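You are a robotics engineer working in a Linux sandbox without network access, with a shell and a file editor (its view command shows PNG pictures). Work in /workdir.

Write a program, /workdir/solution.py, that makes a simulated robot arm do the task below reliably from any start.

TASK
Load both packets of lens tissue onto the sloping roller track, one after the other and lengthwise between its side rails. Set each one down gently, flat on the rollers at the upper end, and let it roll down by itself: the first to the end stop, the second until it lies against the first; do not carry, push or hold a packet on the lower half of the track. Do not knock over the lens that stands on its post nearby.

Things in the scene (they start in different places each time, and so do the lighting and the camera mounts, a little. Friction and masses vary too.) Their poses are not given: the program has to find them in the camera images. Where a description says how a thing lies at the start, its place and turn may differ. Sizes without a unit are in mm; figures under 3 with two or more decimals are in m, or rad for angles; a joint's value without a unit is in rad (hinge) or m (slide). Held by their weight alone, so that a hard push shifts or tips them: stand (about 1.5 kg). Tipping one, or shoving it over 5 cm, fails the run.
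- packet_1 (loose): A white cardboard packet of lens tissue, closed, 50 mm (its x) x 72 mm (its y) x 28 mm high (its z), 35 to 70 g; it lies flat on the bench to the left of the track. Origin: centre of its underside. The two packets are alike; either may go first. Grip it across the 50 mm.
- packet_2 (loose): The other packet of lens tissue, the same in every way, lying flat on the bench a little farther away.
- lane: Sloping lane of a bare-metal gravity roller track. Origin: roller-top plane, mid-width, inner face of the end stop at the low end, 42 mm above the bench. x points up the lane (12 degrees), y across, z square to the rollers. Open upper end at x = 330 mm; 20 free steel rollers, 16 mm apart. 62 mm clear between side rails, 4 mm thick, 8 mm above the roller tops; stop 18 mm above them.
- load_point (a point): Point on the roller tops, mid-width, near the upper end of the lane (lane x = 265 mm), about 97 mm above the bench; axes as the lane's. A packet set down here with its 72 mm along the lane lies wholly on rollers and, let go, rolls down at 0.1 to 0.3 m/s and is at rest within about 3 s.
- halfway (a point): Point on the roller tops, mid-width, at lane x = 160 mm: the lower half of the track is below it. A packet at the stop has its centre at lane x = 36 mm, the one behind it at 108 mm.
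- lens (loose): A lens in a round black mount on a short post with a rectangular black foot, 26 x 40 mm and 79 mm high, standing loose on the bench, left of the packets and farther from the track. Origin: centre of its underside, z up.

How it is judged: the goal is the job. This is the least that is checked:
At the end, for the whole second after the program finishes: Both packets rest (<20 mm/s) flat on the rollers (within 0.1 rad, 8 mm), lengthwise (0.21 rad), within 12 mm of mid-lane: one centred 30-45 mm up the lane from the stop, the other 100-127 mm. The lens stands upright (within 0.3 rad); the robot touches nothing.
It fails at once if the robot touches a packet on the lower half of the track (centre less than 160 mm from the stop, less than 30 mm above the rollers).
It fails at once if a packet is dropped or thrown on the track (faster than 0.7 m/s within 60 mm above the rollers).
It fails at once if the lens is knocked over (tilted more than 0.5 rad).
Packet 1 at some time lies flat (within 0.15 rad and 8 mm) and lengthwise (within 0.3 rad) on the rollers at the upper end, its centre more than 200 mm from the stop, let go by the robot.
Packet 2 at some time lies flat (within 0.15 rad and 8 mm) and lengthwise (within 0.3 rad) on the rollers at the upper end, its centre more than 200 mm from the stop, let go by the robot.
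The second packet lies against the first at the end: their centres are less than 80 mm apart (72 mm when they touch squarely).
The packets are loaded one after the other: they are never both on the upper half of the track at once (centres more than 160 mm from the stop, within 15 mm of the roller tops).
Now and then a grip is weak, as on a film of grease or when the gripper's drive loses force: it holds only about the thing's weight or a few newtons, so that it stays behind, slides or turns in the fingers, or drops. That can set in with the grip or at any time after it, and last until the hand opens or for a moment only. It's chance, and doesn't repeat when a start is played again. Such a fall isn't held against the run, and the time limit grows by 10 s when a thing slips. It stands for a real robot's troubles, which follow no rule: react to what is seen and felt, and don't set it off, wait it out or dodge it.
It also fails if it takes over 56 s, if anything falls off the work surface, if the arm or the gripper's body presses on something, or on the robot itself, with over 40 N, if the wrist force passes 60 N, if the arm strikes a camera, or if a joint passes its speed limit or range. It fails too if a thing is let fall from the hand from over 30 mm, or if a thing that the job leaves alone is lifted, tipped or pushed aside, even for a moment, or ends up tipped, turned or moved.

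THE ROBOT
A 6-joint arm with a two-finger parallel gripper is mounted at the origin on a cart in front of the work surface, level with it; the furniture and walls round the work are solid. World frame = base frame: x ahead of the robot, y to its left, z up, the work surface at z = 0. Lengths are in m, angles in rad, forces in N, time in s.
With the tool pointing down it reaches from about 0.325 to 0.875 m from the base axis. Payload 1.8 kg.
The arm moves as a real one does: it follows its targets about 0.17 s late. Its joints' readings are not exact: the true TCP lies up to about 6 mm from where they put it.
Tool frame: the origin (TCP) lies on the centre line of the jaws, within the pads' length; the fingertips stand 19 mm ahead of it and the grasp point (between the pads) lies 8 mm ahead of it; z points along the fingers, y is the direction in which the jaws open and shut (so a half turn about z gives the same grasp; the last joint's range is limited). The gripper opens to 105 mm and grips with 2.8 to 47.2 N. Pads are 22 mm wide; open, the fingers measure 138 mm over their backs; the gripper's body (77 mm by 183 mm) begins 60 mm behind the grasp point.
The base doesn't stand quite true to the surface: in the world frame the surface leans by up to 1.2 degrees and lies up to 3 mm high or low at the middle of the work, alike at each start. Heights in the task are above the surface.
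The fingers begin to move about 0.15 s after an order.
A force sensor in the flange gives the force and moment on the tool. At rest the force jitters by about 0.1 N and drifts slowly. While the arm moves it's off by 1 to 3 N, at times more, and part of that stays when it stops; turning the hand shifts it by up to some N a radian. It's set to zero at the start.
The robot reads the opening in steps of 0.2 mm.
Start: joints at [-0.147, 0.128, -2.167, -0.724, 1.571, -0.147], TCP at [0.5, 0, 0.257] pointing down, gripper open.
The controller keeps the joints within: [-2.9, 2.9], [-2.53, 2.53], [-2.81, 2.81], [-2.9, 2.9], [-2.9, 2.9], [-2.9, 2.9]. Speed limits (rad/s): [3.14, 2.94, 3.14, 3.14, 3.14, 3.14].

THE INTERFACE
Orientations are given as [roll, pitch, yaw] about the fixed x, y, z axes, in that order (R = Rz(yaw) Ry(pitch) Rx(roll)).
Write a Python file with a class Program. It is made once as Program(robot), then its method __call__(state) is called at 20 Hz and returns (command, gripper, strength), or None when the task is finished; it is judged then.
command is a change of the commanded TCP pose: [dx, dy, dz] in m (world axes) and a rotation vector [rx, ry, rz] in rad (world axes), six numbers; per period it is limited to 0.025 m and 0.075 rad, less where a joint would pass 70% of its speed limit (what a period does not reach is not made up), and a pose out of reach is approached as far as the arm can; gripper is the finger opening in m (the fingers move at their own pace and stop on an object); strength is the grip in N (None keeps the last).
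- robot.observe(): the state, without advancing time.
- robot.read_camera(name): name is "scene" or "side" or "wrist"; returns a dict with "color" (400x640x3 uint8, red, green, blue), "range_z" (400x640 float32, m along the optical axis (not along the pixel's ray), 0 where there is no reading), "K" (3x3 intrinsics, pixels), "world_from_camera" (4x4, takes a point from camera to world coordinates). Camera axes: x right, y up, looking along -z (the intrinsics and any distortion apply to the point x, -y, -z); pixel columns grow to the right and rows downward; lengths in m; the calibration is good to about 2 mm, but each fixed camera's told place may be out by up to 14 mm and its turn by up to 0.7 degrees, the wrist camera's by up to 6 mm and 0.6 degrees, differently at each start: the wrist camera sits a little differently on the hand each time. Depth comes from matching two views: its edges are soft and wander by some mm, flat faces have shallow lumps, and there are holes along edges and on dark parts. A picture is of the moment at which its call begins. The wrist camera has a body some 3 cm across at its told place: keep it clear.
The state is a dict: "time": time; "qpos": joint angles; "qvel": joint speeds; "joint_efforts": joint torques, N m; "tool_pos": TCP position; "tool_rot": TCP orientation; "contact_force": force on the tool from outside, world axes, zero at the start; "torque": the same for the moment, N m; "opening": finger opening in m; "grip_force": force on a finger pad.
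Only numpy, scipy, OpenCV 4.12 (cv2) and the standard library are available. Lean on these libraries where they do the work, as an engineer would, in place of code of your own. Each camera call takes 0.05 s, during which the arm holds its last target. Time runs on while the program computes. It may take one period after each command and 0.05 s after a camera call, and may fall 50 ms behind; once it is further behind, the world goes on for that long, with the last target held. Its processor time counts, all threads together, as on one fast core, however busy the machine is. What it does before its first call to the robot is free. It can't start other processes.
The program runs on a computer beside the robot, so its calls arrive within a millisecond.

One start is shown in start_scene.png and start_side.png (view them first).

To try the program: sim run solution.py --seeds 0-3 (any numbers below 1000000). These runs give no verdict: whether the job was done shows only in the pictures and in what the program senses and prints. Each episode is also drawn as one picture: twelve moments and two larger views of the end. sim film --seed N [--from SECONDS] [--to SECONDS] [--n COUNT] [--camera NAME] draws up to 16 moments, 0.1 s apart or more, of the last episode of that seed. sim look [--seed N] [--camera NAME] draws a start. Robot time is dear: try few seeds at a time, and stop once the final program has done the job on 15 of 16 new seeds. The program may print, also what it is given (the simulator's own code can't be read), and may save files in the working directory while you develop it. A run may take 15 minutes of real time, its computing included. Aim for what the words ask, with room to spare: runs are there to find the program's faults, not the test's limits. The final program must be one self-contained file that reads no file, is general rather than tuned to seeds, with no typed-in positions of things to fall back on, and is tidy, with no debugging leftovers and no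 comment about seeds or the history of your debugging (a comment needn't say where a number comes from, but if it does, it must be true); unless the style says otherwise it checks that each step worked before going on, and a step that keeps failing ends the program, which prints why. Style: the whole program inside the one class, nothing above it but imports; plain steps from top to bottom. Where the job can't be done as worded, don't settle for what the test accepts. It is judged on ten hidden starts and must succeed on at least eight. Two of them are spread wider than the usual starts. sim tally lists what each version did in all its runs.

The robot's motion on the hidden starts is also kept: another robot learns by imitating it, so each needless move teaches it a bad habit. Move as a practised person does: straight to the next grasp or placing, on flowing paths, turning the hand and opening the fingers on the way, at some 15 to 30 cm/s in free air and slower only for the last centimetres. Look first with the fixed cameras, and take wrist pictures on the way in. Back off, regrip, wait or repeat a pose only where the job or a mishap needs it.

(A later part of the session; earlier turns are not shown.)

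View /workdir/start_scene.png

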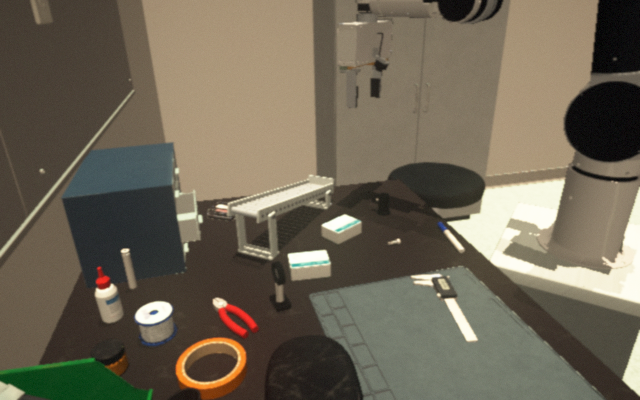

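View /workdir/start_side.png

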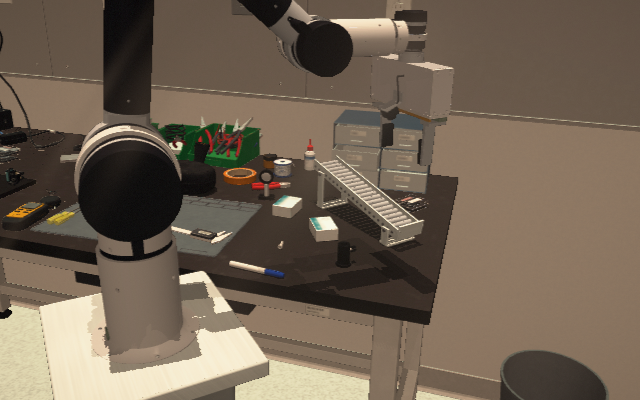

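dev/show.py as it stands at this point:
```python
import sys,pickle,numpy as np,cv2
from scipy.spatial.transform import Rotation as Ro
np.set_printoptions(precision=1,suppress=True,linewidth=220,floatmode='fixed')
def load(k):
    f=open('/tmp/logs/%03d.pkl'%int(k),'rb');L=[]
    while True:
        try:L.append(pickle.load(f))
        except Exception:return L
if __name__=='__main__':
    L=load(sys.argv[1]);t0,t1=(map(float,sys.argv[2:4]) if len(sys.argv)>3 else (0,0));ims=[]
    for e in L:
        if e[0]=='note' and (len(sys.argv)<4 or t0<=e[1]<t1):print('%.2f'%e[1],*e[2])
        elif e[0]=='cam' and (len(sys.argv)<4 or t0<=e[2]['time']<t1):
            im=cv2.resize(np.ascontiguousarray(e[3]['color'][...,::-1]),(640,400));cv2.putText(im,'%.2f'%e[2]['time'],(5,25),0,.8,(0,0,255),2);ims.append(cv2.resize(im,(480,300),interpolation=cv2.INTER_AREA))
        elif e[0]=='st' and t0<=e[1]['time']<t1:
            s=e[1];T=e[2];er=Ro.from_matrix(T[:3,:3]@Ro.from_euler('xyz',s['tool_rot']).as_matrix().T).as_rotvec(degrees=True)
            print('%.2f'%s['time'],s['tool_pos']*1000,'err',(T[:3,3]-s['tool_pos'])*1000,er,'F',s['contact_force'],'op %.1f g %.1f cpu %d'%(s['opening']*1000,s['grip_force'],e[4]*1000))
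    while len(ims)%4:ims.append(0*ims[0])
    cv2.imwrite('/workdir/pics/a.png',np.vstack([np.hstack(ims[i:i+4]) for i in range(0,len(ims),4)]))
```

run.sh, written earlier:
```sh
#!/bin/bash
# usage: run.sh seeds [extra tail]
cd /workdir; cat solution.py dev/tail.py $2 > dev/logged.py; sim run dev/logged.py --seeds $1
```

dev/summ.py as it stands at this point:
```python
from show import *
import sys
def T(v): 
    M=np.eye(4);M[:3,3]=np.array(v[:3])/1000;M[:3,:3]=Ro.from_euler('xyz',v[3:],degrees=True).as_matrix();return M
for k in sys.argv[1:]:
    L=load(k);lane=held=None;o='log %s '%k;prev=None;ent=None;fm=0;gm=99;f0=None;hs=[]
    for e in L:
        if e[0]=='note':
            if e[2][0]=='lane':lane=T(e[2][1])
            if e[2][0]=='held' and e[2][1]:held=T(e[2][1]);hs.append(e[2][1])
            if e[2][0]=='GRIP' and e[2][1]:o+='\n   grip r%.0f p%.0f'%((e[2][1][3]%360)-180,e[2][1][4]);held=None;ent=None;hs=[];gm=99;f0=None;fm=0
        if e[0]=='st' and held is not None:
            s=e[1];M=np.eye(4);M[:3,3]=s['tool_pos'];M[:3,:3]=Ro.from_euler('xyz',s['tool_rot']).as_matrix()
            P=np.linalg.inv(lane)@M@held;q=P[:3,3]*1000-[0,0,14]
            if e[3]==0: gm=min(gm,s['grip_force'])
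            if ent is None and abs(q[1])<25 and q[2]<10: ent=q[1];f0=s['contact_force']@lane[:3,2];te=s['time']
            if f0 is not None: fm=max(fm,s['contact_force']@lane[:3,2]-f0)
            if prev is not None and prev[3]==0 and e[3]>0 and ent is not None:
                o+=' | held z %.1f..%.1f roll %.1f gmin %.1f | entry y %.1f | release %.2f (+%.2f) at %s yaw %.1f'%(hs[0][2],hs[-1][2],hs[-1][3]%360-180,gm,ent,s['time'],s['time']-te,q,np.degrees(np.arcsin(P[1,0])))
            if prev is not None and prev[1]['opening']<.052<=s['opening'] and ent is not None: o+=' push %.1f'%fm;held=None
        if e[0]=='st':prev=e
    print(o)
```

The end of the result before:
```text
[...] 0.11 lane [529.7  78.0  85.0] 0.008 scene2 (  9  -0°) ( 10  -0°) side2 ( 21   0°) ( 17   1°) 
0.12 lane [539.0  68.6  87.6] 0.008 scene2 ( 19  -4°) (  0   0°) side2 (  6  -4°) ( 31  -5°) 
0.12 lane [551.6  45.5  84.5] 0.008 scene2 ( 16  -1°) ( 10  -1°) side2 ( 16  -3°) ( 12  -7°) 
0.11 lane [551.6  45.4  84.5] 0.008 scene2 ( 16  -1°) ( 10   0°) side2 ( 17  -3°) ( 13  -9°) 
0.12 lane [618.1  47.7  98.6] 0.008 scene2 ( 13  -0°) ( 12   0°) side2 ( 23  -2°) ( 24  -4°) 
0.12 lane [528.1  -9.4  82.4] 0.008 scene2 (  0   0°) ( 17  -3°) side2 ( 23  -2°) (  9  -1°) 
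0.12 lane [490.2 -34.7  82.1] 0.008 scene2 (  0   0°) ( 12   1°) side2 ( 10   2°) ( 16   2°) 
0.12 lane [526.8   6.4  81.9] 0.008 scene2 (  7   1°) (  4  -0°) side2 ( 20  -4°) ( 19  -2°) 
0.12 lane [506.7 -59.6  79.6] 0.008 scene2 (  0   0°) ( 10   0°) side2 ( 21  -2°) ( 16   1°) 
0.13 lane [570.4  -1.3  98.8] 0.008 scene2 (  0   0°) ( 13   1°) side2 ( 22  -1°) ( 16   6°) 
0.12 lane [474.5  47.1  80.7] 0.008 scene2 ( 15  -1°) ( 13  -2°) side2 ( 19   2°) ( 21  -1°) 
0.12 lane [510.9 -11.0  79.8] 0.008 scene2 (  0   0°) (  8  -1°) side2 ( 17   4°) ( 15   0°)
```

```bash
cd /workdir; sed -i "s/if prev is not None and prev\[1\]\['opening'\]<.052<=s\['opening'\] and ent is not None: o+=' push %.1f'%fm;held=None/if prev is not None and prev[1]['opening']<.052<=s['opening'] and ent is not None: o+=' push %.1f'%fm;held=None;ent=None/; s/;held=None;ent=None;hs=\[\];gm=99;f0=None;fm=0/+(' (prev push %.1f)'%fm);held=None;ent=None;hs=[];gm=99;f0=None;fm=0/" dev/summ.py; dev/run.sh 20-27 | grep -v drawn; python3 dev/summ.py $(seq 18 25)
```

```text
seed 20: ran (12.33 s, 0.13 s of it while the program computed)
  peaks (forces smoothed over 0.04 s; joint_speed as a share of its limit): {'wrist_N': 6.37, 'joint_speed': 0.45}
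  printed:
    log 21
    Both packets lie at the stop.
seed 21: ran (12.22 s, 0.12 s of it while the program computed)
  peaks (forces smoothed over 0.04 s; joint_speed as a share of its limit): {'wrist_N': 3.11, 'joint_speed': 0.44}
  printed:
    log 18
    Both packets lie at the stop.
seed 22: ran (12.51 s, 0.11 s of it while the program computed)
  peaks (forces smoothed over 0.04 s; joint_speed as a share of its limit): {'wrist_N': 6.95, 'joint_speed': 0.47}
  printed:
    log 19
    Both packets lie at the stop.
seed 23: ran (11.97 s, 0.12 s of it while the program computed)
  peaks (forces smoothed over 0.04 s; joint_speed as a share of its limit): {'wrist_N': 5.37, 'joint_speed': 0.39}
  printed:
    log 20
    Both packets lie at the stop.
seed 24: ran (12.02 s, 0.12 s of it while the program computed)
  peaks (forces smoothed over 0.04 s; joint_speed as a share of its limit): {'wrist_N': 4.66, 'joint_speed': 0.43}
  printed:
    log 22
    Both packets lie at the stop.
seed 25: ran (11.71 s, 0.11 s of it while the program computed)
  peaks (forces smoothed over 0.04 s; joint_speed as a share of its limit): {'wrist_N': 7.26, 'joint_speed': 0.33}
  printed:
    log 23
    Both packets lie at the stop.
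seed 26: ran (12.16 s, 0.11 s of it while the program computed)
  peaks (forces smoothed over 0.04 s; joint_speed as a share of its limit): {'wrist_N': 9.65, 'joint_speed': 0.44}
  printed:
    log 24
    Both packets lie at the stop.
seed 27: ran (12.47 s, 0.12 s of it while the program computed)
  peaks (forces smoothed over 0.04 s; joint_speed as a share of its limit): {'wrist_N': 6.46, 'joint_speed': 0.45}
  printed:
    log 25
    Both packets lie at the stop.
8 run
log 18 
   grip r0 p0 (prev push 0.0) | held z 17.9..17.9 roll -0.2 gmin 19.9 | entry y -0.6 | release 4.83 (+0.60) at [ 0.4 -1.4 -0.1] yaw 0.0
   grip r0 p0 (prev push 3.4) | held z 17.8..17.8 roll -0.3 gmin 20.0 | entry y 1.2 | release 9.32 (+0.60) at [ 0.2 -1.3  0.1] yaw -0.0 push 4.7
log 19 
   grip r0 p0 (prev push 0.0) | held z 18.3..18.3 roll 0.0 gmin 20.0 | entry y 0.2 | release 4.71 (+0.60) at [ 0.3 -1.0 -0.3] yaw -0.0
   grip r0 p0 (prev push 6.9) | held z 18.5..18.5 roll -0.3 gmin 19.9 | entry y 1.5 | release 9.61 (+0.60) at [-0.3 -1.1  0.0] yaw 0.0 push 6.5
log 20 
   grip r0 p0 (prev push 0.0) | held z 18.6..18.6 roll -0.1 gmin 20.0 | entry y 0.2 | release 4.67 (+0.55) at [ 0.4 -1.1  0.1] yaw 0.0
   grip r-3 p0 (prev push 5.3) | held z 20.2..20.2 roll 2.9 gmin 19.9 | entry y 1.4 | release 9.07 (+0.60) at [-0.4 -1.5  0.3] yaw -0.1 push 4.8
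log 21 
   grip r0 p0 (prev push 0.0) | held z 18.4..18.4 roll 0.1 gmin 19.9 | entry y 0.7 | release 4.63 (+0.50) at [ 0.1 -0.4  0.5] yaw 0.0
   grip r0 p-20 (prev push 7.5) | held z 21.5..21.4 roll -0.3 gmin 19.9 | entry y 1.6 | release 9.08 (+0.55) at [-0.3  0.4  0.7] yaw -0.0 push 5.4
log 22 
   grip r0 p0 (prev push 0.0) | held z 18.2..21.1 roll 0.2 gmin 5.1 | entry y 0.1 | release 4.67 (+0.55) at [-0.1 -0.2  0.4] yaw 0.0
   grip r-3 p0 (prev push 5.3) | held z 19.9..19.9 roll 3.0 gmin 19.9 | entry y 1.5 | release 9.12 (+0.65) at [-0.4 -1.2  0.4] yaw -0.1 push 5.7
log 23 
   grip r0 p0 (prev push 0.0) | held z 18.2..18.2 roll 0.1 gmin 20.0 | entry y 0.1 | release 4.56 (+0.50) at [ 0.8 -0.1  0.6] yaw 0.0
   grip r-6 p0 (prev push 6.8) | held z 21.4..21.4 roll 6.0 gmin 19.8 | entry y 0.5 | release 8.81 (+0.45) at [-0.2 -1.3  1.6] yaw 0.1 push 8.0
log 24 
   grip r0 p0 (prev push 0.0) | held z 18.2..18.1 roll -0.1 gmin 20.0 | entry y -4.6 | release 4.76 (+0.45) at [ 0.6 -1.7  0.7] yaw 0.1
   grip r0 p-10 (prev push 9.7) | held z 20.0..20.0 roll -0.1 gmin 19.9 | entry y 2.3 | release 9.26 (+0.50) at [ 0.3 -5.1  1.0] yaw 0.1 push 6.2
log 25 
   grip r0 p0 (prev push 0.0) | held z 20.3..20.3 roll -0.4 gmin 20.0 | entry y -0.2 | release 4.72 (+0.60) at [ 0.4 -1.6  0.1] yaw 0.1
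   grip r0 p0 (prev push 4.7) | held z 17.6..17.6 roll -0.2 gmin 20.0 | entry y 1.3 | release 9.57 (+0.65) at [-0.3 -2.1 -0.3] yaw 0.0 push 4.2
```

```bash
cd /workdir; python3 dev/show.py 24 | grep lane; python3 dev/show.py 22 2.2 4.8 | cut -c1-130| grep -v "lane\|packet";  python3 dev/show.py 24 2.5 9.5 >/dev/null
```

View /workdir/pics/a.png

```text
0.00 lane [542.8, 333.7, 99.3, -0.3, -12.6, 94.8] (1.7, 4654, 211, 256, np.float64(2.5), np.float64(-0.025))
0.00 lane [542.9, 333.6, 99.3, -0.3, -12.6, 94.8] (0.0, 4513, 219, 257, np.float64(0.0), np.float64(0.0))
2.76 lane [542.4, 333.5, 99.3, -0.3, -12.6, 94.8] (0.0, 2712, 26, 110, np.float64(0.5), np.float64(0.0))
3.16 lane [542.1, 333.9, 97.7, -0.3, -12.6, 95.0] (-1.6, 15274, 201, 79, np.float64(0.0), np.float64(0.002))
3.61 lane [543.8, 334.1, 97.1, -0.3, -12.6, 97.0] (-0.6, 3906, 95, 152, np.float64(-1.5), np.float64(0.036))
3.96 lane [540.7, 333.8, 97.1, -0.3, -12.6, 95.4] (0.0, 1748, 52, 190, np.float64(2.5), np.float64(-0.028))
4.76 lane [541.2, 333.8, 97.1, -0.3, -12.6, 95.4] (0.0, 1645, 41, 196, np.float64(-0.5), np.float64(0.0))
7.41 lane [541.2, 333.8, 97.1, -0.3, -12.6, 95.4] (0.0, 1645, 41, 196, np.float64(-0.5), np.float64(0.0))
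7.76 lane [541.7, 334.0, 96.8, -0.3, -12.6, 95.4] (-0.4, 14570, 81, 62, np.float64(-0.5), np.float64(0.0))
8.21 lane [545.2, 334.3, 96.8, -0.3, -12.6, 95.4] (0.0, 462, 30, 133, np.float64(-3.5), np.float64(0.0))
8.51 lane [545.2, 334.3, 96.8, -0.3, -12.6, 95.4] (0.0, 462, 30, 133, np.float64(-3.5), np.float64(0.0))
9.26 lane [541.2, 333.9, 96.8, -0.3, -12.6, 95.4] (0.0, 749, 40, 180, np.float64(4.0), np.float64(0.0))
2.22 [465.6 192.6  31.6] err [-0.3  0.3 -1.7] [-0.1  0.1 -0.0] F [-0.8 -0.9 -0.2] op 53.3 g 0.0 cpu 0
2.27 [465.8 192.7  31.7] err [-0.5  0.1 -1.8] [-0.1  0.2 -0.0] F [-0.5 -1.2 -0.3] op 49.8 g 20.0 cpu 0
2.32 [465.9 192.8  31.6] err [-0.6  0.1 -0.6] [-0.1  0.2 -0.0] F [-0.9 -0.5  0.6] op 49.8 g 20.0 cpu 11
2.37 [466.0 192.9  31.6] err [-0.7 -0.0  2.7] [-0.1  0.2 -0.0] F [-1.0 -1.0  1.7] op 49.8 g 20.0 cpu 1
2.42 [466.1 192.9  31.6] err [-0.7 -0.0  8.3] [-0.1  0.2 -0.0] F [-0.9 -0.8  1.5] op 49.8 g 20.0 cpu 0
2.47 [466.1 192.9  31.6] err [-0.7 -0.0 16.2] [-0.1  0.2 -0.0] F [-1.0 -0.9  1.3] op 49.8 g 20.0 cpu 0
2.52 [466.1 192.9  32.0] err [-0.7 -0.0 26.2] [-0.1  0.2  0.0] F [-0.3 -0.7 -0.4] op 49.8 g 20.0 cpu 0
2.57 [465.7 192.8  33.3] err [ 0.7  0.6 37.0] [ 0.1 -0.1  0.6] F [-0.8 -0.2 -1.6] op 49.8 g 20.0 cpu 0
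2.62 [466.0 192.9  37.6] err [ 4.9  2.6 52.1] [ 0.5 -0.6  3.2] F [-0.3 -0.2 -2.1] op 49.8 g 20.0 cpu 0
2.67 held [-1.4, 0.0, 18.2, -179.9, -0.2, 0.0]
2.67 [467.2 193.2  45.3] err [11.0  5.7 61.6] [ 1.1 -1.1  7.4] F [-0.0 -0.7 -1.7] op 49.8 g 20.0 cpu 29
2.77 [470.1 193.9  67.6] err [15.1  8.3 51.2] [ 1.6 -1.3  9.9] F [ 0.9  0.3 -1.1] op 49.8 g 20.0 cpu 1
2.82 [471.6 194.6  79.4] err [20.1 10.8 48.4] [ 2.0 -1.5 12.1] F [ 0.1 -0.9 -1.3] op 49.8 g 20.0 cpu 1
2.87 [474.3 196.5  90.7] err [24.0 12.1 44.9] [ 2.2 -1.8 13.5] F [-1.3 -1.4 -1.5] op 49.8 g 20.0 cpu 0
2.92 [479.2 199.2 102.5] err [25.7 12.6 39.8] [ 2.3 -1.9 14.3] F [-0.7 -0.8 -1.2] op 49.8 g 20.0 cpu 1
2.97 [485.4 202.5 114.0] err [27.3 13.1 35.1] [ 2.4 -1.9 15.2] F [ 0.2 -1.0 -0.6] op 49.8 g 20.0 cpu 0
3.02 held [-1.5, 0.0, 18.2, -179.9, -0.1, 0.0]
3.02 [491.7 206.0 124.2] err [29.0 13.6 30.8] [ 2.4 -1.9 15.9] F [-0.1 -0.9 -0.1] op 49.8 g 20.0 cpu 27
3.12 [503.8 213.1 139.8] err [24.9 10.5 20.6] [ 2.0 -1.5 13.4] F [ 0.2 -1.7  0.5] op 49.8 g 20.0 cpu 0
3.17 [508.5 216.0 144.8] err [28.4 11.8 20.4] [ 2.2 -1.7 14.7] F [-0.1 -2.2  0.1] op 49.8 g 20.0 cpu 0
3.22 [513.4 219.3 148.8] err [32.0 12.7 20.5] [ 2.4 -2.0 15.6] F [-1.1 -1.8 -0.7] op 49.8 g 20.0 cpu 0
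3.27 [519.3 223.2 153.0] err [34.1 13.0 19.4] [ 2.5 -2.2 15.9] F [ 0.4 -0.6 -0.0] op 49.8 g 20.0 cpu 0
3.32 [526.3 227.5 157.9] err [34.6 12.6 16.8] [ 2.5 -2.2 15.5] F [ 0.5 -1.9 -0.7] op 49.8 g 20.0 cpu 1
3.37 [534.0 232.2 163.7] err [34.6 12.2 12.5] [ 2.4 -2.0 15.1] F [ 0.1 -3.2 -0.6] op 49.8 g 20.0 cpu 0
3.42 [542.2 236.8 170.0] err [34.7 12.2  6.9] [ 2.2 -1.7 14.6] F [ 0.2 -2.6 -0.2] op 49.8 g 15.0 cpu 0
3.47 [550.4 241.0 175.1] err [38.8 15.3 -0.3] [ 2.2 -1.6 15.0] F [ 0.2 -3.9  0.3] op 50.0 g 5.8 cpu 0
3.52 held [-1.6, 0.0, 18.6, -179.7, -0.3, 0.0]
3.52 [558.5 245.3 178.5] err [38.6 16.6 -9.5] [ 1.9 -1.2 12.6] F [-0.1 -3.4 -0.8] op 50.0 g 5.1 cpu 26
3.62 [575.4 254.2 181.2] err [ 24.4  10.3 -17.8] [ 0.9 -0.2  6.0] F [ 1.7 -3.1 -0.6] op 49.8 g 20.0 cpu 0
3.67 [582.5 257.6 180.0] err [ 18.4   8.8 -23.0] [0.6 0.0 3.8] F [ 1.2 -2.1 -1.1] op 49.8 g 20.0 cpu 0
3.72 [588.9 260.4 177.7] err [ 12.2   7.2 -26.2] [0.4 0.3 2.3] F [ 1.5 -2.5 -0.6] op 49.8 g 20.0 cpu 0
3.77 [594.0 262.4 173.6] err [  7.2   6.2 -26.5] [0.2 0.4 1.4] F [ 2.4 -2.2 -0.3] op 49.8 g 20.0 cpu 0
3.82 [596.8 263.5 166.9] err [  4.7   6.2 -24.8] [0.2 0.1 0.9] F [ 2.0 -1.8 -0.9] op 49.8 g 20.0 cpu 0
3.87 held [-2.4, 0.0, 21.2, -179.8, -1.2, 0.0]
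3.87 [598.4 264.3 160.1] err [  3.2   6.2 -20.5] [ 0.6 -0.2  0.7] F [ 2.5 -2.8 -1.3] op 49.8 g 20.0 cpu 23
3.97 [600.3 266.9 149.3] err [  1.4   3.9 -10.8] [ 0.7 -0.2  0.3] F [ 1.3 -2.0 -1.6] op 49.8 g 20.0 cpu 0
4.02 [600.6 268.0 145.3] err [ 1.1  3.1 -7.9] [ 0.8 -0.3  0.2] F [ 1.2 -2.6 -2.0] op 49.8 g 20.0 cpu 0
4.07 [601.0 268.9 142.8] err [ 0.8  2.4 -6.3] [ 0.7 -0.2  0.2] F [ 1.8 -2.8 -1.7] op 49.8 g 20.0 cpu 0
4.12 [601.4 269.6 141.2] err [ 0.4  1.9 -5.5] [ 0.5 -0.1  0.1] F [ 1.2 -2.9 -1.2] op 49.8 g 20.0 cpu 0
4.17 [601.7 270.3 140.1] err [ 0.1  1.3 -4.7] [ 0.3 -0.1  0.1] F [ 0.6 -3.0 -1.1] op 49.8 g 20.0 cpu 0
4.22 [602.0 270.8 139.3] err [-0.2  1.0 -4.9] [0.2 0.0 0.0] F [ 1.1 -3.2 -1.2] op 49.8 g 20.0 cpu 0
4.27 [602.2 271.2 138.6] err [-0.3  0.8 -5.0] [0.1 0.1 0.0] F [ 1.2 -2.7 -0.8] op 49.8 g 20.0 cpu 0
4.32 [602.3 271.5 137.9] err [-0.4  0.7 -5.1] [-0.0  0.1  0.0] F [ 0.7 -2.9 -0.7] op 49.8 g 20.0 cpu 0
4.37 [602.4 271.7 137.2] err [-0.5  0.7 -5.1] [-0.1  0.1  0.0] F [ 1.3 -2.8 -0.6] op 49.8 g 20.0 cpu 1
4.42 [602.5 271.8 136.3] err [-0.5  0.7 -4.8] [-0.1  0.1  0.0] F [ 0.9 -2.9 -1.0] op 49.8 g 20.0 cpu 0
4.47 [602.5 271.9 135.4] err [-0.5  0.7 -4.2] [-0.1  0.1  0.0] F [ 1.2 -2.9 -1.1] op 49.8 g 20.0 cpu 0
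4.52 [602.5 271.9 134.4] err [-0.5  0.7 -3.5] [-0.1  0.1  0.0] F [ 1.4 -3.1 -0.8] op 49.8 g 20.0 cpu 0
4.57 [602.5 271.9 133.5] err [-0.5  0.8 -2.9] [-0.1  0.0  0.0] F [ 0.8 -3.1 -1.4] op 49.8 g 20.0 cpu 0
4.62 [602.6 271.9 132.8] err [-0.6  0.6 -1.4] [-0.1  0.1  0.0] F [-0.2 -4.1  3.3] op 49.8 g 20.0 cpu 0
4.67 held [-2.6, 0.0, 21.1, -179.8, -1.4, 0.0]
4.67 [603.1 272.1 133.0] err [-1.1  0.4 -1.5] [-0.1  0.2  0.0] F [ 0.3 -3.8  3.3] op 49.8 g 20.0 cpu 22
4.77 [603.3 272.1 133.0] err [-1.4  0.3 -1.5] [-0.1  0.2  0.0] F [-0.1 -3.9  3.6] op 49.8 g 20.0 cpu 0
```

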